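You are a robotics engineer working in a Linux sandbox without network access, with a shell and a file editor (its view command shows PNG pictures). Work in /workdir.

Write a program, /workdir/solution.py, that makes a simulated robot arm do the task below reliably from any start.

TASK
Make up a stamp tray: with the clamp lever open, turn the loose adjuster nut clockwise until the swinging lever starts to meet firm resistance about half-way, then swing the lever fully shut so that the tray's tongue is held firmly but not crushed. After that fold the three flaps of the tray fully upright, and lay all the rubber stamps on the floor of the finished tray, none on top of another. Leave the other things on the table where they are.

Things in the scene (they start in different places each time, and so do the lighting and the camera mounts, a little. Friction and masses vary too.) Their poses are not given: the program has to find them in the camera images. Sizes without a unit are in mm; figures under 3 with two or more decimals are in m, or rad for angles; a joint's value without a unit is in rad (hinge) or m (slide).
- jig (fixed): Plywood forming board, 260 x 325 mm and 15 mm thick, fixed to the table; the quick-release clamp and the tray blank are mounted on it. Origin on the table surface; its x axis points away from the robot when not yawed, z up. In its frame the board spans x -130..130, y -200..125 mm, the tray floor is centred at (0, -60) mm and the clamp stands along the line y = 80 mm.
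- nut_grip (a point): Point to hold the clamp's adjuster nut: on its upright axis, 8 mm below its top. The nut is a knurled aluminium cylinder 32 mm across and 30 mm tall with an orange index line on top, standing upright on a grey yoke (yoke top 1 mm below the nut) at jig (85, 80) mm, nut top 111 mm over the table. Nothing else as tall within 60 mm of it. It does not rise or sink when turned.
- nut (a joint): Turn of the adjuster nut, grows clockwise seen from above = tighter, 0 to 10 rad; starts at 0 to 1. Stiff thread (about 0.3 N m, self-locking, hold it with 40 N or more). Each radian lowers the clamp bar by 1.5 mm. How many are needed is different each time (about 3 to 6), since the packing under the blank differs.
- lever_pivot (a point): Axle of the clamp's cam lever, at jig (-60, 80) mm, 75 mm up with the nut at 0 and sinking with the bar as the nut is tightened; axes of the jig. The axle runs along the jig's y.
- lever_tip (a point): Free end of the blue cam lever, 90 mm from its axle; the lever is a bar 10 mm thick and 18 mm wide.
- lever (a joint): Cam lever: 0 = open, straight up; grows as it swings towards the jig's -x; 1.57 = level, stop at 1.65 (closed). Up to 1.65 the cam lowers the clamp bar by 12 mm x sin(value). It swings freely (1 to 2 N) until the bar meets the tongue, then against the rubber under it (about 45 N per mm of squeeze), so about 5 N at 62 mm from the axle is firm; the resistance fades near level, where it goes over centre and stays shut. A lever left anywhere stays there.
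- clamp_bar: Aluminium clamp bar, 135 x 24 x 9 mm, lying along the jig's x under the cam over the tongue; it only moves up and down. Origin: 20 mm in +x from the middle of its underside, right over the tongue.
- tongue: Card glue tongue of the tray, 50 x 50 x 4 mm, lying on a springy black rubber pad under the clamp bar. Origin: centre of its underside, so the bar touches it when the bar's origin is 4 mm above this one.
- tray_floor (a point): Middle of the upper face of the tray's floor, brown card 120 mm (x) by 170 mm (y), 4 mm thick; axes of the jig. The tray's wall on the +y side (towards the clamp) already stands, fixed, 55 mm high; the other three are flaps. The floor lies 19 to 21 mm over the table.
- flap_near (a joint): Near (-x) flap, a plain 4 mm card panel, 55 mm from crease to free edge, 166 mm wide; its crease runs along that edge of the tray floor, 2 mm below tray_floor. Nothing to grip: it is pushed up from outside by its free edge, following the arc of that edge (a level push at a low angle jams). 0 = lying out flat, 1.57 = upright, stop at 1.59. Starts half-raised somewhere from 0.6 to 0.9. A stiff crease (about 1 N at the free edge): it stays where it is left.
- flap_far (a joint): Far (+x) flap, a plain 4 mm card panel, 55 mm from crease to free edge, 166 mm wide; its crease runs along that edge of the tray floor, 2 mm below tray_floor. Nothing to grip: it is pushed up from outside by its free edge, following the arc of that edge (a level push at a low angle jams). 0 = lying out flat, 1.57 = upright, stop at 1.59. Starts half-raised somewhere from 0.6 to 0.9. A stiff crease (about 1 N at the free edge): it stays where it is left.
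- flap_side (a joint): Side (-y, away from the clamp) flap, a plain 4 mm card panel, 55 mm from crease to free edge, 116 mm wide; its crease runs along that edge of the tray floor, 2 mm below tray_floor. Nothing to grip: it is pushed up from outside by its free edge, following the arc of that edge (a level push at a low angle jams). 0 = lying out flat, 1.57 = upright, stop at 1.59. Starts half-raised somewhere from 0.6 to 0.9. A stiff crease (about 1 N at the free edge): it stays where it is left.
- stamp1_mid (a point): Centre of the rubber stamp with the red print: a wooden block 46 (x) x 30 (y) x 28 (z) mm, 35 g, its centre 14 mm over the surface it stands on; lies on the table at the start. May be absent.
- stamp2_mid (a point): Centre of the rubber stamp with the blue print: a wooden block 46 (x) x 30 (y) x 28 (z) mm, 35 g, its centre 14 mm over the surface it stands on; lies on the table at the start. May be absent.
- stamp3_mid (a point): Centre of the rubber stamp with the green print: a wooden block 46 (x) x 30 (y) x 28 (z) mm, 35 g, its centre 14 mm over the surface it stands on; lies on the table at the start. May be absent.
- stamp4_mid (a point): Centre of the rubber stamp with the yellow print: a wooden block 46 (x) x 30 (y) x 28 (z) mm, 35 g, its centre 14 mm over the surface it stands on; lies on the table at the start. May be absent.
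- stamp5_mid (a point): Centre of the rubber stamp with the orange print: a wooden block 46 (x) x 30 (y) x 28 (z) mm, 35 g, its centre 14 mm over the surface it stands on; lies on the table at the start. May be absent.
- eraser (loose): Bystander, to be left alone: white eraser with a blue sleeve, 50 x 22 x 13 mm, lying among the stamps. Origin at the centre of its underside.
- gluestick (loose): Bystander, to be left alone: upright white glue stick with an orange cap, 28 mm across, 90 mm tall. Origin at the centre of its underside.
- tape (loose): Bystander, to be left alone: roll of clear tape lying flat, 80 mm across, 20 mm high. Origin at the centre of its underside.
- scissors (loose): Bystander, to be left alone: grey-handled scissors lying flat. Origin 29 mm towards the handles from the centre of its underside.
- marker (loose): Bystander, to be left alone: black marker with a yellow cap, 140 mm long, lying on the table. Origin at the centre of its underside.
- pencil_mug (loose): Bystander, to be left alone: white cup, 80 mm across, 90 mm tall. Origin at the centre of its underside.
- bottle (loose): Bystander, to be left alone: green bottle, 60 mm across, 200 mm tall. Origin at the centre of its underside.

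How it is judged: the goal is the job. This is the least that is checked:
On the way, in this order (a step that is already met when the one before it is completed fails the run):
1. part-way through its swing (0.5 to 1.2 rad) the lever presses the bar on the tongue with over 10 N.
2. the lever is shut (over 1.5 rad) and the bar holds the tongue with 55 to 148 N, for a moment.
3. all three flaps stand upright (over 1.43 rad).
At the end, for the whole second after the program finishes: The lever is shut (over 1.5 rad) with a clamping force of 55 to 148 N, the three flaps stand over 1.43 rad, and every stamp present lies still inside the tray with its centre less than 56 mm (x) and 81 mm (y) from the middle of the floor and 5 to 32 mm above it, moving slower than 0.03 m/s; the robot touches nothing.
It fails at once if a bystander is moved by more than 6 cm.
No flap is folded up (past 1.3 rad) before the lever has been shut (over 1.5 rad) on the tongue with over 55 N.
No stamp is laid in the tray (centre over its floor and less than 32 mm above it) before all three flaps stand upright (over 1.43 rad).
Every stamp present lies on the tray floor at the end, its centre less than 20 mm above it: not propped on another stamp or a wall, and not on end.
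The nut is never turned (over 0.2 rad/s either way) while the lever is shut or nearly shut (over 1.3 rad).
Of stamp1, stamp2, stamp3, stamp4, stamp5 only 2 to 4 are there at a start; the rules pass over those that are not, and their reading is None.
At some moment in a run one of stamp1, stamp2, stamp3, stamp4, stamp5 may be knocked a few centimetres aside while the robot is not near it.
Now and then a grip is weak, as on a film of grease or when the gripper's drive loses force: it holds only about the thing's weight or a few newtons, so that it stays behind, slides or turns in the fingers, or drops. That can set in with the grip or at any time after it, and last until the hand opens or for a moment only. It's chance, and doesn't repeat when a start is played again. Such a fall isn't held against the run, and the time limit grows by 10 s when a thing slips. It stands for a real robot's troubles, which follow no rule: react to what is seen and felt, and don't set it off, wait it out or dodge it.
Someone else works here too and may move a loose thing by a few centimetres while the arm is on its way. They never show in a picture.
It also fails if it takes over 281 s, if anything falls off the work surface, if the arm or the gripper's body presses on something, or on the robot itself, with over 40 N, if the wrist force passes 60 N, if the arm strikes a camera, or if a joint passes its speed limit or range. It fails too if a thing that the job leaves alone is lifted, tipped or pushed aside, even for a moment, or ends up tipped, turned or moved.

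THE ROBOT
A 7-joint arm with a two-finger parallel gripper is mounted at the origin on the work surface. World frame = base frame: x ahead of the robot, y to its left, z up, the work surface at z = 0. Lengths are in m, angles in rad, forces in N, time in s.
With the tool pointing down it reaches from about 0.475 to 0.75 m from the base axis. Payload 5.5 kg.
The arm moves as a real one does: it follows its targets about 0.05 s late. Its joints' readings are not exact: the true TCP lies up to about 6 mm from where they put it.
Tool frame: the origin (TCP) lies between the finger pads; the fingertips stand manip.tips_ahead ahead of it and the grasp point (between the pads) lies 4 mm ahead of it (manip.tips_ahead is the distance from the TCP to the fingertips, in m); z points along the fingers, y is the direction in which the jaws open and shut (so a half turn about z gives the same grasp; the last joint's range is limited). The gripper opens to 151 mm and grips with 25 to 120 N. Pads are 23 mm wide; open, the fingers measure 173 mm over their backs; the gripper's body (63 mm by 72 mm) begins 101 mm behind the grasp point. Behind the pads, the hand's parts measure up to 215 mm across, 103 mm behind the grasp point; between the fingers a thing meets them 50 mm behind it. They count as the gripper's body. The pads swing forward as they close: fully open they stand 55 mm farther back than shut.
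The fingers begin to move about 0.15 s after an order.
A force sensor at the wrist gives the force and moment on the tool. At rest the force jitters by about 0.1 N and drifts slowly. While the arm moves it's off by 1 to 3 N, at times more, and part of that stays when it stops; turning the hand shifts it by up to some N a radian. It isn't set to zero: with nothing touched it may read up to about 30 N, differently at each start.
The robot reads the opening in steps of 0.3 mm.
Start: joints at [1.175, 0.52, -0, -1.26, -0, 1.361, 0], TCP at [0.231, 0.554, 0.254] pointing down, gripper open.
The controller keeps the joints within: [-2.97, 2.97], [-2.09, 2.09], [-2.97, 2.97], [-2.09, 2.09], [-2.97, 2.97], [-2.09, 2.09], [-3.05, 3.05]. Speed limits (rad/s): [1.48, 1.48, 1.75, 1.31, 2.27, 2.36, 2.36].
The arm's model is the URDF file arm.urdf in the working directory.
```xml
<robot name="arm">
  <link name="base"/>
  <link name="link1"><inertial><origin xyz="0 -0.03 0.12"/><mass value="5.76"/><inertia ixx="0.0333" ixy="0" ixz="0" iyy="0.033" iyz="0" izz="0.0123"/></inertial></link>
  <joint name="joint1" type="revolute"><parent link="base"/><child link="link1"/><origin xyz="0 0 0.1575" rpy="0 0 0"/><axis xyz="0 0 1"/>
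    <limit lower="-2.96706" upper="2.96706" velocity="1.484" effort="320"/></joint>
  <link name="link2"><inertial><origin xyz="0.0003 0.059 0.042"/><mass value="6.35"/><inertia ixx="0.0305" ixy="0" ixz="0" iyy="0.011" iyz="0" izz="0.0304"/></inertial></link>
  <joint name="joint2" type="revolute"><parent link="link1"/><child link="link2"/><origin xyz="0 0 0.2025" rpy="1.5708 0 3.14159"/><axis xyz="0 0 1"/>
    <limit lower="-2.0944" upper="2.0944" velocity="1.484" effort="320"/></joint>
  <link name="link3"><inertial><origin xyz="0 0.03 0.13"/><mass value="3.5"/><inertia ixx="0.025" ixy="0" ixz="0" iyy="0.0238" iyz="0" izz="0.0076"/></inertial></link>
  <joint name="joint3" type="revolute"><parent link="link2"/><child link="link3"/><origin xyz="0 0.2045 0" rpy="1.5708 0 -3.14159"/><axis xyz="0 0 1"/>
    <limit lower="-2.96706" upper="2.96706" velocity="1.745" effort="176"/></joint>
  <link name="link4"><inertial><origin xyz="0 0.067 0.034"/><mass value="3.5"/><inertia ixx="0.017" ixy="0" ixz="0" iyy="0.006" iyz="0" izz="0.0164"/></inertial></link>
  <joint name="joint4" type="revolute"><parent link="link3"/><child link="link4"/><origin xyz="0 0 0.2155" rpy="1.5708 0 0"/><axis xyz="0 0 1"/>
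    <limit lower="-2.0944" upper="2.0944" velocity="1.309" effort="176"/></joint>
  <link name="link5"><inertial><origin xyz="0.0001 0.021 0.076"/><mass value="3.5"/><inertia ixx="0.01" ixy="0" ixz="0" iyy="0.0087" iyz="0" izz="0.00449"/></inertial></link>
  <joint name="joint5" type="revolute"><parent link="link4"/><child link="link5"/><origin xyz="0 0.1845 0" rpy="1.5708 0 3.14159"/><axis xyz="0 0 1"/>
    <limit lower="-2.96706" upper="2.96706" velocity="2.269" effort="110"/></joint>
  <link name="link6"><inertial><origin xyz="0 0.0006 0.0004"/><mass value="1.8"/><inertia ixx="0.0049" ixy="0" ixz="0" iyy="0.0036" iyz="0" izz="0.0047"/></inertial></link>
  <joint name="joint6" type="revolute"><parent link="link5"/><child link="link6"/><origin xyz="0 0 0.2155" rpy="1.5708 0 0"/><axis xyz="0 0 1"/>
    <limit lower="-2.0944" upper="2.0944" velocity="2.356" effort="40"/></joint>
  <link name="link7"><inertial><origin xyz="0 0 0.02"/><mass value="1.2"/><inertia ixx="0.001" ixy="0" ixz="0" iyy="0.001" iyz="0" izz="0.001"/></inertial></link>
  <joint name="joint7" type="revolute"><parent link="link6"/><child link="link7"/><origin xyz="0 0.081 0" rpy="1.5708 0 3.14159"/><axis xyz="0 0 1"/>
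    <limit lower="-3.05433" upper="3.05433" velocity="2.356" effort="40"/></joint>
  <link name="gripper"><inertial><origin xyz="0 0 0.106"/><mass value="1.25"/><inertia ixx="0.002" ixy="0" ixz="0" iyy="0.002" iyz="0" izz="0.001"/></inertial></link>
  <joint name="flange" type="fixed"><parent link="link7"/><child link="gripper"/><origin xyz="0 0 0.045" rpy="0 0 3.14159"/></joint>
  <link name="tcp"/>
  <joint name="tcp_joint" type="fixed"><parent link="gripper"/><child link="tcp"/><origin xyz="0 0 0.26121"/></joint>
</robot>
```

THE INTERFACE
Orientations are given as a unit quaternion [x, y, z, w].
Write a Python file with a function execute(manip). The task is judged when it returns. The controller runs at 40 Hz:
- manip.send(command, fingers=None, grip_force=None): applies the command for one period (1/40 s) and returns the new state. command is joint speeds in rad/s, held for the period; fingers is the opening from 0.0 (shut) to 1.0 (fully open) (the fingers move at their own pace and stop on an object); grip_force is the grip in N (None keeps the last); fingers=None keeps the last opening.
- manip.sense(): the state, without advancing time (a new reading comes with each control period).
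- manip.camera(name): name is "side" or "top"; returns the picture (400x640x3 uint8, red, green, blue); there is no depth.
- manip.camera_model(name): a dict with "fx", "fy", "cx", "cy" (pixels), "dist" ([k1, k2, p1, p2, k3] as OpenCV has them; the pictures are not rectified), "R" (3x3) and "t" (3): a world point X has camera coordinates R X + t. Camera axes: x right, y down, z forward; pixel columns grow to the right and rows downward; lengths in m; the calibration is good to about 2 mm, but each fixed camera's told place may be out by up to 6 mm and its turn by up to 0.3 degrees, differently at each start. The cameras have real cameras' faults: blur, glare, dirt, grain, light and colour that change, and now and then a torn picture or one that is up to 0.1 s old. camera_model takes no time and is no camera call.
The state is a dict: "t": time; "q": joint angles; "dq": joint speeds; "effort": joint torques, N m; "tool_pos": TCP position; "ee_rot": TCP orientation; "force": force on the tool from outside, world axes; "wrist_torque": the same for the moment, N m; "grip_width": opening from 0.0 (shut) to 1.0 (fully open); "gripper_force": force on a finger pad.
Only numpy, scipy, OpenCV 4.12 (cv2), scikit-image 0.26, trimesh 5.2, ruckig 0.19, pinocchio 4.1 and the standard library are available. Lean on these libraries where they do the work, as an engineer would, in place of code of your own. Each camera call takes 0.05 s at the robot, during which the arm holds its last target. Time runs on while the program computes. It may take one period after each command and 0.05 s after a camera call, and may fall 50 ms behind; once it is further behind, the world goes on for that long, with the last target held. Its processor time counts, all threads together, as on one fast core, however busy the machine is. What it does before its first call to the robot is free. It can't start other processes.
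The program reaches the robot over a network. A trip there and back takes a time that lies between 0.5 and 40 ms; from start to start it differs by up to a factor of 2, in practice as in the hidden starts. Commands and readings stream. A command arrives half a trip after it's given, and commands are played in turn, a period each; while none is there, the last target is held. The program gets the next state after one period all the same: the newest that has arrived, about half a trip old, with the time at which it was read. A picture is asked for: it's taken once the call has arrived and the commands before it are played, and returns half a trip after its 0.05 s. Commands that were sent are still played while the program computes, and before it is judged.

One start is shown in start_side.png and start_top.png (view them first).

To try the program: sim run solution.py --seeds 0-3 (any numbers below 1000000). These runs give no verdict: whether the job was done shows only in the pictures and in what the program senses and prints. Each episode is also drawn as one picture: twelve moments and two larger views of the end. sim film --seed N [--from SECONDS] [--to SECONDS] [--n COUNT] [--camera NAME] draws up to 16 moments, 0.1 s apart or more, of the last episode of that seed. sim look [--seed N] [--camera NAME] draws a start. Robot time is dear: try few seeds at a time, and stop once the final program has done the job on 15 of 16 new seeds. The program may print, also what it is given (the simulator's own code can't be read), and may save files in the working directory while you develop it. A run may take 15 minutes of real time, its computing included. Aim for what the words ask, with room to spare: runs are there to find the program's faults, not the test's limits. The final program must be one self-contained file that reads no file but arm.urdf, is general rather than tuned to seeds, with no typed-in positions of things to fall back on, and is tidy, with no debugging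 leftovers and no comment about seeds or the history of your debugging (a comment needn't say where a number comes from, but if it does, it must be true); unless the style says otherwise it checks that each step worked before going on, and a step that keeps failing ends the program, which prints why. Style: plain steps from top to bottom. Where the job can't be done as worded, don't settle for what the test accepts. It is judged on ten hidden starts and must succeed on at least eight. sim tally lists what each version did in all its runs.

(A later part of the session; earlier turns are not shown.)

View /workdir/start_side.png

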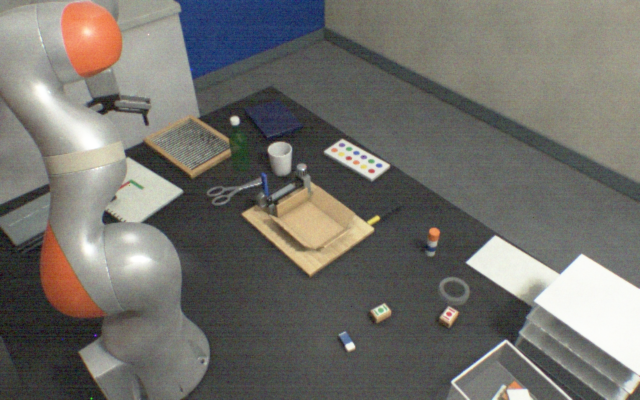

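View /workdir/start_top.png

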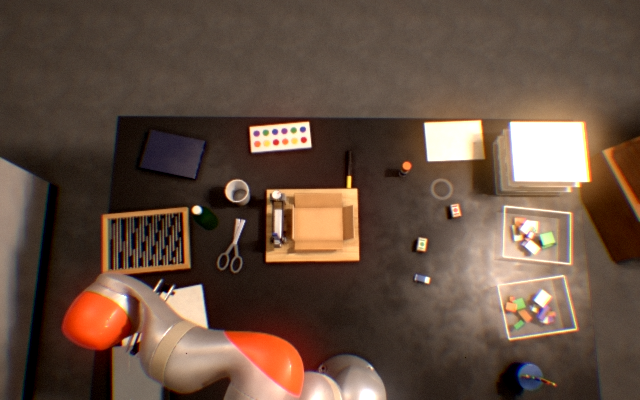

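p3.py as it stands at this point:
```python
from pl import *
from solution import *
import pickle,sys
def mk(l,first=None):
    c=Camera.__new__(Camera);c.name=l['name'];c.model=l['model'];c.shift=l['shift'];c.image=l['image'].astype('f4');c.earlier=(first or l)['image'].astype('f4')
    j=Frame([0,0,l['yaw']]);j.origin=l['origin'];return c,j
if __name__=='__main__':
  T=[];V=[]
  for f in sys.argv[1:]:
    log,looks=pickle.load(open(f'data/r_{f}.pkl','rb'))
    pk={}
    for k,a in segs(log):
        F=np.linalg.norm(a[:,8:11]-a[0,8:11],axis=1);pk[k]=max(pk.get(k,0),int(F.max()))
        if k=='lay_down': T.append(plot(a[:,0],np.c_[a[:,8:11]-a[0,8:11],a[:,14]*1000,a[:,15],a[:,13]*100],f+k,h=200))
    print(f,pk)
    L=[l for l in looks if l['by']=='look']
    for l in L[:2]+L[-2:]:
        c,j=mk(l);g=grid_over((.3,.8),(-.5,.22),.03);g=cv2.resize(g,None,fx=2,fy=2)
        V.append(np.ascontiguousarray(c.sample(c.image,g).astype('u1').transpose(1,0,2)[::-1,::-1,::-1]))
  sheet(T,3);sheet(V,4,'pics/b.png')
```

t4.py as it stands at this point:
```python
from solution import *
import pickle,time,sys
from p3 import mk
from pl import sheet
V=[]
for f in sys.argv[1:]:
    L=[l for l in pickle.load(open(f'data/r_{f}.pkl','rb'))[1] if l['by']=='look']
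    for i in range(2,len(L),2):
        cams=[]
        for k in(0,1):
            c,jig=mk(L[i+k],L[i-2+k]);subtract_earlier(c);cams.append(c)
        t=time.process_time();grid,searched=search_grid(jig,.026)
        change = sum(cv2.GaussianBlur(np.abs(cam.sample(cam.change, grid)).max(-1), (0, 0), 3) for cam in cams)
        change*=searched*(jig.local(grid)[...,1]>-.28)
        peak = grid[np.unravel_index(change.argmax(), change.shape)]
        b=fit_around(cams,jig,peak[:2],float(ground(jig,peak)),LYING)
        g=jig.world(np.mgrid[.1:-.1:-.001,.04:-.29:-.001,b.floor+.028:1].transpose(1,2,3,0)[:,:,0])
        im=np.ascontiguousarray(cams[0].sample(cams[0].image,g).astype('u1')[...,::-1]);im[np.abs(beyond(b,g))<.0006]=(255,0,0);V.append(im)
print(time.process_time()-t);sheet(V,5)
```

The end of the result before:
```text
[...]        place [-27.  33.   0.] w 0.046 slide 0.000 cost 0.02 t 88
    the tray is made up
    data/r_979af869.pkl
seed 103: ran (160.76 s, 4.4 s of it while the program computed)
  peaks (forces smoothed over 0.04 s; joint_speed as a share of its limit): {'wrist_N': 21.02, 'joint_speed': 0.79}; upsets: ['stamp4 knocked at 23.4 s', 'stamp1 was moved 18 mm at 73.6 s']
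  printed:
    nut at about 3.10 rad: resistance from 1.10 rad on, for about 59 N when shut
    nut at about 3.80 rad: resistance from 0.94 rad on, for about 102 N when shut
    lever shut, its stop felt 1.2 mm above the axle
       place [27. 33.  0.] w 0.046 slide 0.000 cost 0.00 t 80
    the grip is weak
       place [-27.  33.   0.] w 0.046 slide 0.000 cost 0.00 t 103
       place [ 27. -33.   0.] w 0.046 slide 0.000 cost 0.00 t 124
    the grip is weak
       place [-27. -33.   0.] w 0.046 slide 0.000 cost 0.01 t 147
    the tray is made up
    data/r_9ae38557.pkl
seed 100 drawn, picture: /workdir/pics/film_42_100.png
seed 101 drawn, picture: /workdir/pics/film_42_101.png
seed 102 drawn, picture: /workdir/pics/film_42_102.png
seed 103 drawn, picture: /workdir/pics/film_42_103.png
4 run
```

```bash
cd /workdir; cat > p4.py <<'E'
import pickle,sys
from p3 import *
V=[]
for f in sys.argv[1:]:
  log,looks=pickle.load(open(f'data/r_{f}.pkl','rb'));L=[l for l in looks if l['by']=='look']
  for l in (L[0],L[-2],L[-1]):
    c,j=mk(l);g=np.mgrid[.8:.32:-.0014,.3:-.5:-.0014,.03:1].transpose(1,2,3,0)[:,:,0];im=np.ascontiguousarray(c.sample(c.image,g).astype('u1')[...,::-1]);cv2.putText(im,f,(5,15),0,.5,(0,255,0));V.append(im)
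sheet(V,3)
E
python p4.py 9728d412 982433f3 979af869 9ae38557; sed -n '1,70p;255,420p' solution.py
```

```bash
cd /workdir; sed -n '420,$p' solution.py; awk 'length>120{print FILENAME": "FNR}' solution.py; wc -l solution.py
```

View /workdir/pics/a.png

```text
"""Make up a stamp tray: set and shut the clamp, fold the three flaps, lay the stamps in.

The cameras find the jig to about a centimetre. Feeling the nut then ties the jig, and with it both
cameras, to the arm's own coordinates. Units are m, rad, N and s. Hand positions are those of the
tips of the shut fingers.
"""
from collections import namedtuple
from itertools import product

import cv2
import numpy as np
import pinocchio as pin
from scipy import ndimage, optimize
from scipy.spatial.transform import Rotation

cv2.setNumThreads(1)

DT = 0.025
TIME_LIMIT = 281
UP = np.array([0.0, 0.0, 1.0])

# Gripper
OPENING = 0.151
PAD = 0.012              # half the width of a fingertip
FINGER = 0.011           # thickness of a fingertip
KNUCKLE = 0.032          # how far the links above a fingertip stand out from its pad

# Clamp and tray, in the jig's frame
BOARD = np.array([[-0.13, -0.2, 0], [0.13, -0.2, 0], [0.13, 0.125, 0], [-0.13, 0.125, 0]])
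BOARD_TOP = 0.015
NUT_TOP = np.array([0.085, 0.08, 0.111])
NUT_PITCH = 0.0015       # per radian
PIVOT = np.array([-0.06, 0.08, 0.075])
LEVER_LENGTH = 0.09
LEVER_HALF = 0.005       # half the lever's thickness
CAM_THROW = 0.012
CAM_FRICTION = 0.0035    # friction torque per newton of clamping force
RUBBER = 45e3            # N/m
TRAY = np.array([0.0, -0.06, 0.02])
TRAY_HALF = np.array([0.06, 0.085])
FLAP = 0.055

# Working values
SQUEEZE = 0.00235        # of the rubber when shut: about 105 N, with resistance from 0.93 rad on
PUSH_RADIUS = 0.068
TRIAL_ANGLE = 1.22
GRIP_HEIGHT = 0.011      # of the hand over the surface that a stamp lies on
CARRY_HEIGHT = 0.105
FLAT_TOP = 0.033         # the top of a stamp that lies flat, on any long face, is felt below this
STAMP_GRIP = 35
GRIP_PLAY = 0.008        # between pad and stamp, on the way down to it
RELEASE_PLAY = 0.003     # and on the way out of the tray
CELL = 0.003             # of the maps in which stamps are searched for

LYING = np.array([0.046, 0.030, 0.028])
ON_END = np.array([0.030, 0.028, 0.046])
SLIM = np.array([0.048, 0.019, 0.015])      # the eraser, or the marker's cap

SLOTS = np.array([[0.027, 0.033], [-0.027, 0.033], [0.027, -0.033], [-0.027, -0.033]])      # clamp end first

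Box = namedtuple("Box", "pose floor size")      # pose is (x, y, yaw); floor is the height it stands at
View = namedtuple("View", "box quality explained clarity warmth")
Stamp = namedtuple("Stamp", "box quality explained side_view neighbours")
Grasp = namedtuple("Grasp", "cost point yaw opening width breadth slide")


class Failure(Exception):
    """A step did not work and cannot be put right."""


            points.append(line + z * UP)
            normals.append(np.tile(normal, (len(line), 1)))
    return np.vstack(points), np.vstack(normals)


def board_score(cam, image, places, yaw, edges, reach):
    """For each place of the board, how much brighter the image is just inside its edges than outside."""
    points, normals = edges
    origins = np.c_[places, np.zeros(len(places))][:, None]
    inner, outer = (cam.sample(image, origins + (points + d * normals) @ rot_z(yaw).T) for d in (-reach, reach))
    return np.mean((inner - outer) / np.sqrt(np.abs(inner - outer) + 8), axis=1)


def find_jig(cams):
    """The jig's pose (x, y, yaw) as each camera has it."""
    sharp = [cam.image @ np.float32([0.75, 0.25, 0]) for cam in cams]
    soft = [cv2.GaussianBlur(image, (0, 0), 1.5) for image in sharp]
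    places = np.mgrid[0.42:0.76:0.012, -0.2:0.28:0.012].reshape(2, -1).T
    yaws = np.arange(-0.48, 0.5, 0.06)
    rough = [board_edges(cam.position() - np.r_[places.mean(0), 0], 0.03) for cam in cams]
    scores = np.array([sum(board_score(cam, image, places, yaw, edges, 0.012)
                           for cam, image, edges in zip(cams, soft, rough)) for yaw in yaws])
    i, j = np.unravel_index(scores.argmax(), scores.shape)
    start = np.r_[places[j], yaws[i]]

    poses = []
    for cam, images in zip(cams, zip(soft, sharp)):
        pose, edges = start, board_edges(Frame(start).local(cam.position()), 0.004)
        for image, reach in zip(images, (0.008, 0.003)):
            simplex = pose + np.vstack([np.zeros(3), np.diag([0.5, 0.5, 2.0]) * reach])
            pose = optimize.minimize(lambda p: -board_score(cam, image, [p[:2]], p[2], edges, reach)[0], pose,
                                     method="Nelder-Mead", options=dict(initial_simplex=simplex, fatol=1e-3)).x
        poses.append(pose)
    return poses


def see_jig(cams):
    for _ in range(4):
        for cam in cams:
            cam.shoot()
        top, side = find_jig(cams)
        if np.all(np.abs(top - side) < [0.03, 0.03, 0.04]):
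            return top, side
    raise Failure("the two cameras do not agree on where the jig is")


# ---------------------------------------------------------------- nut

def grip_nut(arm, force, from_width):
    """Grip the nut; the hand ends up centred on it in the direction of the jaws."""
    arm.close_gently(from_width, force)
    if not 0.02 < arm.width() < 0.038:
        raise Failure("the fingers do not find the nut")


def feel_nut(arm, jig):
    """Correct the jig's origin by touching the nut's top and gripping it from two directions."""
    above = NUT_TOP + 0.012 * UP
    arm.move(jig.world(above))
    top = arm.touch(jig.world(NUT_TOP - 0.012 * UP), jump=6)
    if top is None:
        raise Failure("the nut is not where the cameras show it")
    jig.origin[2] = top[2] - NUT_TOP[2]
    arm.move(jig.world(above))
    for yaw in (jig.yaw, jig.yaw + np.pi / 2):
        arm.jaws(0.074)
        arm.move(jig.world(above), yaw)
        arm.wait_for_jaws()
        arm.move(jig.world(NUT_TOP - 0.02 * UP), speed=0.08)
        grip_nut(arm, 25, 0.07)
        jig.origin[:2] += (arm.target - jig.world(NUT_TOP))[:2]
        arm.jaws(0.06)
        arm.wait_for_jaws()
        arm.move(jig.world(above), speed=0.15)


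def turn_nut(arm, jig, angle):
    """Turn the nut clockwise by the angle."""
    arm.jaws(0.055)
    arm.move(jig.world(NUT_TOP + 0.07 * UP))
    arm.move(jig.world(NUT_TOP + 0.01 * UP), jig.yaw + angle / 2)
    arm.move(jig.world(NUT_TOP - 0.02 * UP), speed=0.12)
    grip_nut(arm, 60, 0.04)
    arm.move(arm.target, arm.yaw - angle)
    arm.rest(0.15)
    arm.jaws(0.055)
    arm.wait_for_jaws()
    arm.move(jig.world(NUT_TOP + 0.07 * UP))


# ---------------------------------------------------------------- lever

def on_lever(pivot, angle, along, over):
    s, c = np.sin(angle), np.cos(angle)
    return pivot + along * np.array([-s, 0, c]) + over * np.array([c, 0, s])


def pushing(pivot, angle):
    """Where the hand is when the edge of its fingertips has pushed the lever to the angle."""
    return on_lever(pivot, angle, PUSH_RADIUS, LEVER_HALF) + [PAD, 0, 0]


def feel_pivot(arm, jig, highest):
    """Touch the top of the open lever. Its axle sinks with the nut, so this shows how far that really turned."""
    top = highest + LEVER_LENGTH * UP
    arm.jaws(0)
    arm.move(jig.world(top + 0.015 * UP), jig.yaw)
    arm.move(jig.world(top + 0.004 * UP), speed=0.1)
    felt = arm.touch(jig.world(top - 0.014 * UP), jump=6)
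    arm.move(jig.world(top + 0.008 * UP))
    if felt is None:
        raise Failure("the lever does not stand open")
    return np.r_[PIVOT[:2], jig.local(felt)[2] - LEVER_LENGTH]


def fit_squeeze(angles, forces):
    """How far the shut lever will squeeze the rubber, from the force it took to swing it."""
    def misfit(guess):
        squeeze, scale, free = guess
        clamping = RUBBER * np.maximum(0, squeeze - CAM_THROW * (1 - np.sin(angles)))
        resistance = clamping * (CAM_THROW * np.cos(angles) + CAM_FRICTION) / PUSH_RADIUS
        return np.r_[free + scale * resistance - forces, 10 * (scale - 0.9)]

    fits = [optimize.least_squares(misfit, [start, 0.9, 1.5], x_scale=[0.001, 1, 1]) for start in (0.001, 0.003, 0.005)]
    return min(fits, key=lambda fit: fit.cost).x[0]


def try_lever(arm, jig, pivot):
    """Swing the lever part-way. Returns the angle reached and the squeeze, None if it swung freely."""
    angle = -0.15
    start = jig.world(pushing(pivot, angle))
    arm.move(np.r_[start[:2], arm.target[2]])
    arm.move(start, speed=0.15)
    zero = arm.rest(0.3)
    angles, forces = [], []
    while angle < TRIAL_ANGLE and (angle < 0.4 or np.mean(forces[-4:]) < 15):
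        angle += DT * np.interp(angle, [-0.15, 0.0, 0.35, 0.55], [0.2, 0.6, 0.6, 0.3])
        arm.step(jig.world(pushing(pivot, angle)))
        x, _, z = jig.local(arm.position()) - pivot - [PAD, 0, 0]
        fx, _, fz = (arm.state["force"] - zero) @ jig.axes
        if angle > 0.3:
            angles.append(np.arctan2(-x, z) + np.arcsin(LEVER_HALF / np.hypot(x, z)))
            forces.append((fx * z - fz * x) / PUSH_RADIUS)

    # The sensor is at its best at rest: compare the force on the lever with that just off it.
    pressed = arm.rest(0.3)
    arm.move(jig.world(pushing(pivot, angle - 0.06)), speed=0.03)
    resistance = (pressed - arm.rest(0.3)) @ jig.axes @ [np.cos(angle), 0, np.sin(angle)]
    return angle, fit_squeeze(np.array(angles), np.array(forces)) if resistance > 3.2 else None


def open_lever(arm, jig, pivot, angle):
    """Go round the lever's free end and lift it back upright along its arc."""
    def behind(a):
        return jig.world(on_lever(pivot, a, LEVER_LENGTH, -LEVER_HALF) - [PAD, 0, 0.012])

    angle += 0.15
    start = behind(angle) - 0.007 * jig.axes[:, 0]
    arm.move(arm.target + 0.035 * UP)
    arm.move(np.r_[start[:2], arm.target[2]])
    arm.move(start, speed=0.15)
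    zero = arm.rest(0.2)
    arm.move(behind(angle), speed=0.03)
    for a in np.arange(angle, 0.04, -0.7 * DT):
        arm.step(behind(a))
        if np.linalg.norm(arm.state["force"] - zero) > 30:
```

```text
        if np.linalg.norm(arm.state["force"] - zero) > 30:
            raise Failure("the lever jams on its way back")
    arm.rest(0.1)
    arm.move(arm.target + jig.axes @ [-0.008, 0, 0.035])


def adjust_nut(arm, jig):
    """Turn the nut and try the lever by turns. Returns the lever's pivot and the angle it is left at."""
    pivot, turn = PIVOT, 2.0     # about the least that is ever needed
    for _ in range(8):
        turn_nut(arm, jig, turn)
        pivot = feel_pivot(arm, jig, pivot + max(-turn, 0) * NUT_PITCH * UP)
        nut = (PIVOT - pivot)[2] / NUT_PITCH
        angle, squeeze = try_lever(arm, jig, pivot)
        if squeeze is None:
            print(f"nut at about {nut:.2f} rad: the lever swings freely")
            turn = 1.4
        else:
            print(f"nut at about {nut:.2f} rad: resistance from {np.arcsin(1 - squeeze / CAM_THROW):.2f} rad on, "
                  f"for about {RUBBER * squeeze:.0f} N when shut")
            if abs(squeeze - SQUEEZE) < 0.00035:
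                return pivot, angle
            turn = (SQUEEZE - squeeze) / NUT_PITCH
        open_lever(arm, jig, pivot, angle)
        if not 0 < nut + turn < 9:
            break
    raise Failure("no setting of the nut gives firm resistance half-way")


def shut_lever(arm, jig, pivot, angle):
    """Swing the lever on over centre and press it down until its stop is felt, just below level."""
    for a in np.arange(angle - 0.06, 1.53, 0.3 * DT):
        arm.step(jig.world(pushing(pivot, a)))
    for _ in range(3):
        stop = arm.touch(jig.world(pushing(pivot, 1.53) - 0.015 * UP), jump=7, speed=0.008)
        if stop is None:
            break
        height = (jig.local(stop) - pivot)[2]
        if height < LEVER_HALF:
            print(f"lever shut, its stop felt {1000 * height:.1f} mm above the axle")
            arm.move(arm.target + 0.04 * UP)
            return
    raise Failure("the lever does not come to its stop")


# ---------------------------------------------------------------- flaps

def fold_flap(arm, jig, name, outward, yaw):
    """Push a flap up by its free edge, then on to its stop. Returns how far out of place that is felt."""
    crease = jig.world(TRAY + np.r_[TRAY_HALF * outward, -0.002])
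    out = jig.axes[:, :2] @ outward

    def finger(a):
        # The finger rises a little faster than the edge, so that friction lifts the flap instead of jamming it.
        depth = np.interp(a, [0.55, 1.3], [0.021, 0.012])
        return crease + (FLAP * np.cos(a) + 0.002 * np.sin(a) + PAD) * out + (FLAP * np.sin(a) - depth) * UP

    start = finger(0.55) + 0.007 * out
    for _ in range(3):
        arm.move(np.r_[start[:2], arm.target[2]], yaw)
        arm.move(start, speed=0.12)
        zero = arm.rest(0.2)
        arm.move(finger(0.55), speed=0.04)
        for a in np.arange(0.55, 1.42, 0.6 * DT):
            arm.step(finger(a))
            if np.linalg.norm(arm.state["force"] - zero) > 20:
                stop = None
                break
        else:
            stop = arm.touch(arm.target - 0.018 * out, jump=5)
        arm.move(arm.target + 0.008 * out, speed=0.1)
        arm.move_to_height(jig.origin[2] + CARRY_HEIGHT)
        if stop is not None:
            offset = (stop - crease) @ out - PAD - 0.001
            if abs(offset) < 0.0055:
                print(f"{name} flap upright, its stop felt {1000 * offset:+.1f} mm from where expected")
                return offset
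    raise Failure(f"the {name} flap does not come upright")


def fold_flaps(arm, jig):
    """Returns how far from its expected place the tray was felt, in the jig's frame."""
    near = fold_flap(arm, jig, "near", [-1, 0], jig.yaw)
    far = fold_flap(arm, jig, "far", [1, 0], jig.yaw)
    side = fold_flap(arm, jig, "side", [0, -1], jig.yaw - np.pi / 2)
    return np.array([(far - near) / 2, (far + near) / 2 - side, 0])


# ---------------------------------------------------------------- seeing the stamps

def subtract(cam, background, shadow_cut):
    """Note what differs from the background, leaving out a share of any mere darkening."""
    change = cam.image - background
    shade = np.minimum(np.sum(change * background, -1) / (np.sum(background ** 2, -1) + 1), 0)
    cam.background, cam.change = background, change - shadow_cut * shade[..., None] * background


def subtract_table(cam, jig):
    """Bring out what lies on the plain table; the jig is left out."""
    corners = [BOARD * 1.04, BOARD * 1.04 + BOARD_TOP * UP,
               [TRAY + [x, y, FLAP] for x in (-0.068, 0.068) for y in (-0.093, 0.093)]]
    hull = cv2.convexHull(cam.pixels(jig.world(np.vstack(corners))).round().astype(np.int32))
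    on_jig = cv2.fillConvexPoly(np.zeros(cam.image.shape[:2], np.uint8), hull, 1) > 0
    table = cam.image.copy()
    table[on_jig] = np.median(cam.image[cv2.dilate(np.uint8(on_jig), np.ones((21, 21))) > on_jig], axis=0)
    table = cv2.medianBlur(table.astype(np.uint8), 41)
    subtract(cam, np.where(on_jig[..., None], cam.image, table), shadow_cut=0.75)


def subtract_earlier(cam):
    """Bring out what has changed since the earlier picture, whatever the light did."""
    gain = cv2.medianBlur(np.uint8(np.clip(128 * (cam.image + 1) / (cam.earlier + 1), 0, 255)), 41)
    subtract(cam, cam.earlier * gain / 128, shadow_cut=0.4)     # a stamp's underside is black


def look(arm, cams, jig):
    """Stand the arm beyond the clamp, where it hides neither tray nor stamps, and take pictures."""
    arm.move_to_height(max(arm.target[2], 0.13), speed=0.2)
    arm.move(jig.world([-0.15, 0.2, 0.25]), jig.yaw + 0.5, speed=0.45)
    arm.rest(0.2)
    for cam in cams:
        cam.shoot()
        subtract_table(cam, jig)


def along_rays(eye, points, height):
    """Where the rays from the eye to the points pass the height."""
    return eye + (points - eye) * ((height - eye[2]) / (points[..., 2:] - eye[2]))


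def draw_box(eye, points, box, grow=0.0):
    """Soft masks, on the rays to the points, of a box's outline and of its top, two sides and a stamp's print."""
    blur = 0.0025

    def inside(distance):
        return 0.5 + 0.5 * np.tanh(distance / blur)

    frame = Frame(box.pose)
    u, v, _ = frame.local(along_rays(eye, points, box.floor + box.size[2])).T
    du, dv, _ = frame.local(eye) * box.size[2] / (eye[2] - box.floor)
    a, b, length = box.size[0] / 2 + grow, box.size[1] / 2 + grow, np.hypot(du, dv)
    across = (u * dv - v * du) / length
    top = inside(a - abs(u)) * inside(b - abs(v))
    whole = (inside(a + abs(du) / 2 - abs(u - du / 2)) * inside(b + abs(dv) / 2 - abs(v - dv / 2))
             * inside((a * abs(dv) + b * abs(du)) / length + blur - abs(across)))
    first = inside(across - (a * np.sign(du) * dv - b * np.sign(dv) * du) / length)
    dot = inside(0.007 - np.hypot(u, v))
    bars = inside(0.002 - abs(abs(u) - 0.014)) * inside(0.009 - abs(v))
    return whole, np.c_[top, (whole - top) * first, (whole - top) * (1 - first), dot, bars]


def clarity(background):
    """From nearly 0 to 1, how far a background colour is from being washed out."""
    return np.clip((250 - background.mean(-1)) / 80, 0.02, 1)


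def tray_margin(jig, points):
    """How far inside the tray's walls the points are, seen from above."""
    return np.min(TRAY_HALF - np.abs(jig.local(points) - TRAY)[..., :2], axis=-1)


def ground(jig, points):
    """The height of the table, the board or the tray's floor under the points."""
    local = jig.local(points)[..., :2]
    on_board = np.all((local > BOARD[0, :2]) & (local < BOARD[2, :2]), axis=-1)
    return jig.origin[2] + np.where(tray_margin(jig, points) > 0, TRAY[2], BOARD_TOP * on_board)


def beyond(box, points):
    """Roughly how far outside the box the points are, seen from above."""
    return np.max(np.abs(Frame(box.pose).local(points)[..., :2]) - box.size[:2] / 2, axis=-1)


def fit_box(cam, jig, box, neighbours):
    """Fit the box, with free colours, to what one camera shows around it, leaving out its neighbours."""
    eye = cam.position()
    offsets = np.mgrid[-0.055:0.056:0.00275, -0.055:0.056:0.00275, 0:1].reshape(3, -1).T
    for _ in range(2):
        points = np.r_[box.pose[:2], box.floor + box.size[2] / 2] + offsets
        use = draw_box(eye, points, box, grow=0.01)[0] > 0.5
        own = draw_box(eye, points, box)[0] > 0.5
        for other in neighbours:
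            use &= own | (draw_box(eye, points, other, grow=0.003)[0] < 0.5)
        if tray_margin(jig, np.r_[box.pose[:2], 0]) > 0:
            use &= tray_margin(jig, along_rays(eye, points, jig.world(TRAY)[2] + FLAP)) > 0.003
        if use.sum() < 40:
            return View(box, 0.0, 0.0, 0.0, 0.0)
        points = points[use]
        seen = cam.sample(cam.change, points)
        seen = np.c_[seen, 1.5 * (seen[:, 0] - seen[:, 2])]
        seen -= seen.mean(0)

        def misfit(pose):
            parts = draw_box(eye, points, box._replace(pose=pose))[1]
            parts -= parts.mean(0)
            colours = np.linalg.solve(parts.T @ parts + 0.3 * np.eye(5), parts.T @ seen)
            return (parts @ colours - seen).ravel()

        start = min((box.pose + [0, 0, turn] for turn in np.arange(6) * np.pi / 6), key=lambda p: np.sum(misfit(p) ** 2))
        fit = optimize.least_squares(misfit, start, x_scale=[0.003, 0.003, 0.15], max_nfev=8, ftol=3e-3)
        moved = np.hypot(*(fit.x - box.pose)[:2]) + 0.02 * abs(half_turn(fit.x[2] - box.pose[2]))
        box = box._replace(pose=fit.x)
        if moved < 0.004:
            break

    explained = np.sum(seen ** 2) - 2 * fit.cost
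    grain = 9 * seen.size
    background = cam.sample(cam.background, points)
    whole = draw_box(eye, points, box)[0]
    tint = np.log((cam.sample(cam.image, points) + 10) / (background + 10))[whole >= 0.6 * whole.max()]
    return View(box, quality=explained / (np.sum(seen ** 2) + grain), explained=explained,
                clarity=clarity(background.mean(0)),
                warmth=np.percentile(tint[:, 0] - tint[:, 2], 80))


def fit_stamp(cams, jig, box, neighbours):
    """Merge both cameras' fits. A washed-out view counts for little; clear views that disagree count against."""
    top, side = views = [fit_box(cam, jig, box, neighbours) for cam in cams]
    clear, quality, explained = np.array([[view.clarity + 1e-3, view.quality, view.explained] for view in views]).T
    weight = clear / (1.1 - quality) ** 2
    apart = side.box.pose - top.box.pose
    apart[2] = half_turn(apart[2])
    doubt = 20 * clear.min() * max(np.hypot(*apart[:2]) - 0.007, 0)
    merged = box._replace(pose=top.box.pose + apart * weight[1] / weight.sum())
    return Stamp(merged, clear @ quality / clear.sum() - doubt, clear @ explained, side, neighbours)


def search_grid(jig, height):
    """Points at a height over the ground, and which of them are in reach on the tray's side of the clamp."""
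    x, y = np.meshgrid(np.arange(0.26, 0.82, CELL), np.arange(-0.52, 0.3, CELL), indexing="ij")
    grid = np.dstack([x, y, np.zeros_like(x)])
    grid[..., 2] = ground(jig, grid) + height
    reach = np.hypot(x, y)
    return grid, (jig.local(grid)[..., 1] < TRAY[1] + TRAY_HALF[1]) & (reach > 0.35) & (reach < 0.8)


def blobs(cams, jig):
    """Rough boxes where something of about a stamp's size stands out from the table."""
    grid, searched = search_grid(jig, 0.02)
    maps = [np.abs(cam.sample(cam.change, grid)).max(-1) for cam in cams]
    standing_out = sum(m / (ndimage.maximum_filter(cv2.GaussianBlur(m, (0, 0), 2), 15) + 15) for m in maps)
    window = CELL * np.mgrid[-13:14, -13:14, 0:1][..., 0].transpose(1, 2, 0)
    yaws, scores = np.arange(12) * np.pi / 12, []
    for yaw in yaws:
        distance = beyond(Box([0, 0, yaw], 0, LYING), window)
        core, rim = distance < 0, (distance > 0.003) & (distance < 0.011)
        scores.append(cv2.filter2D(standing_out, -1, core / core.sum() - 0.7 * rim / rim.sum()))
    score, turn = np.max(scores, axis=0) * searched, yaws[np.argmax(scores, axis=0)]

    boxes = []
    while score.max() > 0.4 and len(boxes) < 24:
        at = np.unravel_index(score.argmax(), score.shape)
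        boxes.append(Box(np.r_[grid[at][:2], turn[at]], jig.origin[2], LYING))
        score[beyond(boxes[-1], grid) < 0.013] = 0
    return boxes


def looks_wooden(stamp):
    """Wood is warmer in colour than the eraser, but not as orange as the glue stick's cap."""
    side = stamp.side_view
    if side.clarity < 0.2:
        return stamp.quality > 0.8
    return side.warmth > 0.17 and stamp.quality > 0.64 + 1.5 * max(side.warmth - 0.55, 0)


def stamps_on_table(cams, jig):
    """The blobs of a wooden colour that a lying stamp explains better than the other shapes do."""
    boxes, found = blobs(cams, jig), []
    for box in boxes:
        near = [other for other in boxes if 0 < np.hypot(*(other.pose - box.pose)[:2]) < 0.08]
        stamp = fit_stamp(cams, jig, box, near)
        if (looks_wooden(stamp)
                and all(beyond(other.box, np.r_[stamp.box.pose[:2], 0]) > 0.005 for other in found)
                and all(fit_stamp(cams, jig, box._replace(size=size), near).quality < stamp.quality
                        for size in (ON_END, SLIM))):
            found.append(stamp)
    return found


def still_there(side, jig, stamp):
    """A last look from the side, under the waiting hand."""
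    then = stamp.side_view
    if then.quality < 0.5:
        return True
    side.shoot()
    subtract_table(side, jig)
    now = fit_box(side, jig, then.box, stamp.neighbours)
    moved = now.box.pose - then.box.pose
    return np.hypot(*moved[:2]) < 0.004 and abs(half_turn(moved[2])) < 0.2 and now.quality > 0.6 * then.quality


# ---------------------------------------------------------------- picking a stamp up

def solid(cams, jig, laid, own, points):
    """From 0 to 1, how sure it is that something other than the own box stands at the points.

    On the table every camera that can see a point must agree; on the jig, what stands there is known.
    """
    seen = []
    for cam in cams:
        level = cam.sample(cam.background, points).mean(-1)
        excess = cam.sample(cam.change, points).max(-1) / (5 + 0.12 * np.minimum(level, 255 - level))
        blind = (level > 245) | (draw_box(cam.position(), points, own, grow=0.004)[0] > 0.5)
        seen.append(np.where(blind, np.nan, np.clip(excess - 0.5, 0, 1)))
    height = points[..., 2] - ground(jig, points)
    known = (height < 0) | ((np.abs(tray_margin(jig, points)) < 0.004) & (height < FLAP + 0.005))
    for box in laid:
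        known |= (beyond(box, points) < 0.002) & (height < box.size[2] + 0.002)
    return np.fmax(np.fmin(*seen), known)


def patch(frame, half_x, near_y, far_y, height):
    """Points that fill a level rectangle in the frame."""
    x, y = np.meshgrid(np.linspace(-half_x, half_x, 11), np.linspace(near_y, far_y, 9))
    return frame.world(np.dstack([x, y, np.full_like(x, height)])).reshape(-1, 3)


def plan_grasp(cams, jig, laid, box, tried, plays=(GRIP_PLAY,)):
    """The untried grip with most room for the fingers; end to end by choice, as the stamp cannot then swing on end."""
< truncated line 320 >
    bearing = np.arctan2(box.pose[1], box.pose[0])
    for turn, width, breadth, dislike in ((np.pi / 2, *box.size[:2], 0.0), (0.0, *box.size[1::-1], 0.04)):
        yaw = bearing + half_turn(box.pose[2] + turn - bearing)
        for slide, play in product((0.0, breadth / 5, -breadth / 5), plays):
            point = Frame([*box.pose[:2], yaw]).world([slide, 0, box.floor + GRIP_HEIGHT])
            pad, cost = width / 2 + play, dislike + 8 * abs(slide) + 8 * (max(plays) - play)
            for finger in (Frame([*point[:2], yaw]), Frame([*point[:2], yaw + np.pi])):
                tip = patch(finger, PAD + 0.004, pad, pad + FINGER + 0.004, box.floor + 0.015)
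                links = patch(finger, PAD + 0.012, pad, pad + KNUCKLE + 0.005, box.floor)
                tall = np.min([solid(cams, jig, laid, box, links + z * UP) for z in (0.02, 0.05, 0.075)], axis=0)
                cost += np.mean(solid(cams, jig, laid, box, tip)) + 2 * np.mean(tall)
            cost += 0.15 * sum(np.linalg.norm(old.point - point) < 0.015 and abs(half_turn(old.yaw - yaw)) < 0.4
                               for old in tried)
            options.append(Grasp(cost, point, yaw, 2 * pad, width, breadth, slide))
    return min(options, key=lambda grasp: grasp.cost)


def hover(arm, grasp):
    arm.jaws(grasp.opening)
    arm.move(np.r_[grasp.point[:2], 0.14], grasp.yaw, speed=0.45)
    arm.rest(0.2)


def holding(arm):
    return arm.width() > 0.022


def pick_up(arm, jig, grasp):
    """From the hovering pose. Returns whether the stamp is in the hand, at carrying height."""
    by_the_walls = tray_margin(jig, grasp.point) > -0.07
    arm.move_to_height(max(grasp.point[2] + 0.019, by_the_walls * (jig.world(TRAY)[2] + FLAP + 0.005)), speed=0.2)
    if arm.touch(grasp.point, jump=5) is not None:
        print("a finger came down on something")
        return False
    for _ in range(3):
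        arm.close_gently(grasp.opening, STAMP_GRIP)
        if not (holding(arm) and arm.width() < LYING[0] + 0.003):
            print(f"no good grip on the stamp: the jaws stand at {1000 * arm.width():.0f} mm")
            break
        # While the stamp is still low, a grip that goes weak is worth setting down and taking again.
        low = arm.target
        for _ in arm.line(np.r_[low[:2], jig.origin[2] + CARRY_HEIGHT], speed=0.1):
            if arm.state["gripper_force"] < 0.7 * STAMP_GRIP and arm.target[2] < low[2] + 0.04:
                break
        else:
            if not holding(arm):
                print("the stamp slipped out as it was lifted")
            return holding(arm)
        print("the grip is weak")
        arm.rest(0.1)
        if not holding(arm):
            return False
        arm.touch(low, jump=4)
        arm.jaws(grasp.opening)
        arm.wait_for_jaws()
        if arm.touch(grasp.point, jump=5) is not None:
            return False
    arm.jaws(grasp.opening)
    arm.wait_for_jaws()
    return False


# ---------------------------------------------------------------- laying a stamp down

def plan_place(jig, grasp, laid, blocked):
    """The hand's pose for laying down: clear of walls and stamps, and as near to a slot as that allows."""
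    def outline(x, half_x, half_y):
        points = patch(Frame([x, 0, 0]), half_x, -half_y, half_y, 0).reshape(9, 11, 3)
        return np.vstack([points[0], points[-1], points[:, 0], points[:, -1]])

    # Along the pads the stamp's place in the hand is only known from the pictures.
    stamp = outline(-grasp.slide, grasp.breadth / 2 + 0.004, grasp.width / 2)
    fingers = outline(0, PAD + 0.001, grasp.width / 2 + RELEASE_PLAY + FINGER)
    knuckles = outline(0, PAD + 0.002, grasp.width / 2 + RELEASE_PLAY + FINGER + 0.006)    # at the walls' rim
    places = np.mgrid[-0.042:0.043:0.0015, -0.066:0.067:0.0015].reshape(2, -1).T
    centres = jig.world(TRAY + np.c_[places, np.zeros(len(places))])
    off_slot = np.min(np.linalg.norm(places[:, None] - SLOTS, axis=-1) + 0.004 * np.arange(len(SLOTS)), axis=1)

    options = []
    for turn in (0.0, np.pi / 2):
        yaw = grasp.yaw + half_turn(jig.yaw + turn - grasp.yaw)
        if abs(yaw) > 2.3:       # too near the end of the last joint's range
            yaw = half_turn(yaw)
        hands = centres + rot_z(yaw) @ [grasp.slide, 0, 0]
        body, tips, links = (hands[:, None] + part @ rot_z(yaw).T for part in (stamp, fingers, knuckles))
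        # The stamp must have room. The fingers should; if they land on something, the stamp is let go a little high.
        room = np.minimum(tray_margin(jig, body).min(1), tray_margin(jig, tips).min(1)) - 0.003
        spare = tray_margin(jig, links).min(1) - 0.003
        for box in laid:
            room = np.min([room, beyond(box, body).min(1), beyond(box, centres)], axis=0)
            spare = np.minimum(spare, beyond(box, tips).min(1))
        for point in blocked:
            room -= 0.02 * (np.linalg.norm((hands - point)[:, :2], axis=1) < 0.008)
        merit = 2 * np.minimum(room, 0.006) + np.clip(spare, -0.003, 0.006) - 0.15 * off_slot - 0.002 * turn
        i = merit.argmax()
        options.append((merit[i], room[i], hands[i], yaw, centres[i]))
    _, room, hand, yaw, centre = max(options, key=lambda option: option[0])
    if room < -0.004:
        raise Failure("there is no room left in the tray")
    return hand, yaw, Box(np.r_[centre[:2], yaw], centre[2], np.array([grasp.breadth, grasp.width, LYING[2]]))


def lay_down(arm, jig, grasp, laid):
    """Carry the stamp over and lower it until it is felt on the floor.

    Returns its box, or None if it fell or did not sit in the fingers as planned.
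    """
    blocked = []
    as_planned = abs(arm.width() - grasp.width) < 0.005
    if not as_planned:
        grasp = grasp._replace(width=arm.width(), breadth=LYING[0])
    for _ in range(4):
        floor, yaw, box = plan_place(jig, grasp, laid, blocked)
        for _ in arm.line(np.r_[floor[:2], arm.target[2]], yaw, speed=0.2):
            if not holding(arm):
                print("the stamp fell on the way")
                return None
        down = arm.touch(floor + (GRIP_HEIGHT + 0.006) * UP, jump=4, speed=0.015)
        if down is None and holding(arm):
            down = arm.touch(floor + (GRIP_HEIGHT - 0.005) * UP, jump=4, speed=0.007)
        if not holding(arm):
            print("the stamp fell as it was lowered")
            return None
        early = 0.0 if down is None else (down - floor)[2] - GRIP_HEIGHT
        if down is not None:
            arm.move_to_height(down[2] + 0.0005, speed=0.02)
        if early < 0.022:      # not yet another stamp's height; this one may hang low in the fingers
            arm.jaws(arm.width() + 0.001 + 2 * RELEASE_PLAY)
            arm.wait_for_jaws()
            arm.move_to_height(0.13, speed=0.12)
            if down is None or early > 0.004 or not as_planned:
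                print("the stamp did not sit in the fingers as planned")
                return None
            return box
        print("the stamp came down on something; trying beside it")
        blocked.append(floor)
        arm.move_to_height(jig.origin[2] + CARRY_HEIGHT, speed=0.12)
    raise Failure("the stamp cannot be lowered to the tray's floor")


# ---------------------------------------------------------------- a stamp that got away

def feel_top(arm, jig, box):
    """Lower the shut fingers on to the box, clear of the walls. Returns the height of what is felt, or None."""
    place = np.r_[box.pose[:2], box.floor]
    local = jig.local(place) - TRAY
    if tray_margin(jig, place) > 0:
        local[:2] = np.clip(local[:2], 0.021 - TRAY_HALF, TRAY_HALF - 0.021)
    else:
        axis = np.argmax(np.abs(local[:2]) - TRAY_HALF)
        local[axis] = np.copysign(max(abs(local[axis]), TRAY_HALF[axis] + 0.021), local[axis])
    place = jig.world(TRAY + local)
    arm.jaws(0)
    arm.move(np.r_[place[:2], 0.14], jig.yaw)
    arm.move(place + 0.065 * UP, speed=0.1)
    felt = arm.touch(place + 0.02 * UP, jump=5)
    arm.move_to_height(0.14, speed=0.2)
    return None if felt is None else felt[2]


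def fit_around(cams, jig, place, floor, size):
    """The box near the place that accounts best for the change in the pictures."""
    starts = place + 0.009 * np.mgrid[-2:3, -2:3].reshape(2, -1).T
    fits = [fit_stamp(cams, jig, Box(np.r_[start, jig.yaw + i * np.pi / 2], floor, size), [])
            for i, start in enumerate(starts)]
    return max(fits, key=lambda fit: fit.explained * max(fit.quality, 0.01) ** 2).box


def find_stray(arm, cams, jig, laid, lost_at):
    """Look for a stamp lost near the point by what has changed in the pictures, and feel how it lies."""
    grid, searched = search_grid(jig, 0.026)
    for cam in cams:
        subtract_earlier(cam)
    change = sum(cam.sample(np.abs(cam.change).max(-1) * clarity(cam.background), grid) for cam in cams)
    change = cv2.GaussianBlur(change, (0, 0), 3)
    change *= searched * np.exp(-np.sum((grid - lost_at)[..., :2] ** 2, axis=-1) / 0.15 ** 2)

    for _ in range(3):
        peak = grid[np.unravel_index(change.argmax(), change.shape)]
        change[np.linalg.norm((grid - peak)[..., :2], axis=-1) < 0.025] = 0
        box = fit_around(cams, jig, peak[:2], float(ground(jig, peak)), LYING)
        top = feel_top(arm, jig, box)
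        if top is None:
            continue
        under = ground(jig, patch(Frame(box.pose), 0.008, -0.008, 0.008, 0))
        if np.min(np.abs(top - ON_END[2] - under)) < 0.003:
            box = fit_around(cams, jig, box.pose[:2], top - ON_END[2], ON_END)
        elif top - box.floor > FLAT_TOP:
            box = fit_around(cams, jig, box.pose[:2], top - LYING[2], LYING)
        elif any(beyond(other, np.r_[box.pose[:2], 0]) < 0.005 for other in laid):
            continue
        break
    else:
        box = None
    for cam in cams:
        subtract_table(cam, jig)
    return box


def tip_over(arm, cams, jig, laid, box):
    """Push over a stamp that stands on end, towards the side with most room."""
    def crowding(frame):
        lanes = [patch(frame, 0.018, -0.05, -0.022, box.floor + 0.04), patch(frame, 0.018, 0.03, 0.065, box.floor + 0.015)]
        return np.mean(solid(cams, jig, laid, box, np.vstack(lanes)))

    way = min((Frame(box.pose + [0, 0, k * np.pi / 2]) for k in range(4)), key=crowding)
    # As with a flap, the finger rises while it pushes, so that friction helps the stamp over.
    start, *path = way.world(np.array([[0, -0.033, 0.031], [0, -0.018, 0.043], [0, 0.012, 0.047]]) + box.floor * UP)
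    arm.move(np.r_[start[:2], 0.14], half_turn(way.yaw))
    arm.move(start + 0.03 * UP, speed=0.1)
    for point in (start, *path):
        if arm.touch(point, jump=5, speed=0.015) is not None:
            break
    arm.move_to_height(0.14, speed=0.1)


# ---------------------------------------------------------------- all the stamps

def lay_stamps(arm, cams, jig):
    """Lay in one stamp after another, looking afresh each time. Returns whether any got out of hand."""
    laid, tried = [], []     # the stamps in the tray; the grips that failed
    count = 2                # there are at least this many stamps
    lost_at = None           # where a stamp that is not accounted for was let go
    doubted = np.zeros(3)    # where a stamp last seemed to have moved away from
    upset, vain_looks = False, 0
    while arm.state["t"] < TIME_LIMIT - 10 and len(tried) < 6 and vain_looks < 6:
        look(arm, cams, jig)
        loose = stamps_on_table(cams, jig)
        count = max(count, len(laid) + len(loose))
        print(f"{len(laid)} in the tray, {len(loose)} on the table")

        stray = None
        if lost_at is not None and len(laid) + len(loose) < count:
            stray = find_stray(arm, cams, jig, laid, lost_at)
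        lost_at = None if stray is None else np.r_[stray.pose[:2], stray.floor]

        if stray is not None and stray.size is ON_END:
            print("a stamp stands on end; tipping it over")
            tip_over(arm, cams, jig, laid, stray)
            continue
        if stray is not None and tray_margin(jig, lost_at) > 0 and stray.floor < jig.world(TRAY)[2] + 0.001:
            print("it lies flat in the tray")
            laid.append(stray)
            stray = lost_at = None
        if len(laid) == count:
            return upset

        if stray is not None:
            print("picking the stray stamp up again")
            grasp = plan_grasp(cams, jig, laid, stray, tried, plays=(GRIP_PLAY, 2 * GRIP_PLAY))
            hover(arm, grasp)
        elif loose:
            for cam in cams:
                cam.earlier = cam.image
            grasp, stamp = min(((plan_grasp(cams, jig, laid, s.box, tried), s) for s in loose), key=lambda p: p[0].cost)
            hover(arm, grasp)
            if np.linalg.norm(grasp.point - doubted) > 0.004 and not still_there(cams[1], jig, stamp):
                print("the stamp seems to have moved")
                doubted = grasp.point
                continue
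        else:
            vain_looks += 1
            continue

        box = None
        if pick_up(arm, jig, grasp):
            box = lay_down(arm, jig, grasp, laid)
        else:
            tried.append(grasp)
        # A stamp that has tumbled may be on end, so after an upset each one laid is felt for its height.
        if box is not None and upset:
            top = feel_top(arm, jig, box)
            if top is None or top - box.floor > FLAT_TOP:
                box = None
        if box is None:
            lost_at, upset = arm.position(), True
        else:
            laid.append(box)
            lost_at = None
    raise Failure(f"only {len(laid)} of {count} stamps are known to lie in the tray")


# ---------------------------------------------------------------- the job

def make_up_tray(arm, cams):
    # 1. Find the jig: by sight, then by touch.
    views = see_jig(cams)
    jig = Frame(np.mean(views, axis=0))
    arm.jaws(0)
    arm.move_to_height(0.28)
    arm.move(jig.world(NUT_TOP + 0.15 * UP), jig.yaw)
    feel_nut(arm, jig)

    # 2. Set the nut and shut the lever.
    pivot, angle = adjust_nut(arm, jig)
    shut_lever(arm, jig, pivot, angle)

    # 3. Fold the flaps. Their stops show just where the tray is, and so how far out each camera is.
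    jig.origin = jig.world(fold_flaps(arm, jig))
    for cam, view in zip(cams, views):
        cam.shift = jig.world(TRAY) - Frame(view).world(TRAY)

    # 4. Lay the stamps in. Whatever fell, or was fetched back, may have nudged a flap.
    if lay_stamps(arm, cams, jig) and arm.state["t"] < TIME_LIMIT - 25:
        fold_flaps(arm, jig)


def execute(manip):
    arm = Arm(manip)
    cams = [Camera(manip, "top"), Camera(manip, "side")]
    try:
        make_up_tray(arm, cams)
        print("the tray is made up")
    except Failure as reason:
        print(f"stopped: {reason}")
solution.py: 618
solution.py: 942
1054 solution.py
```

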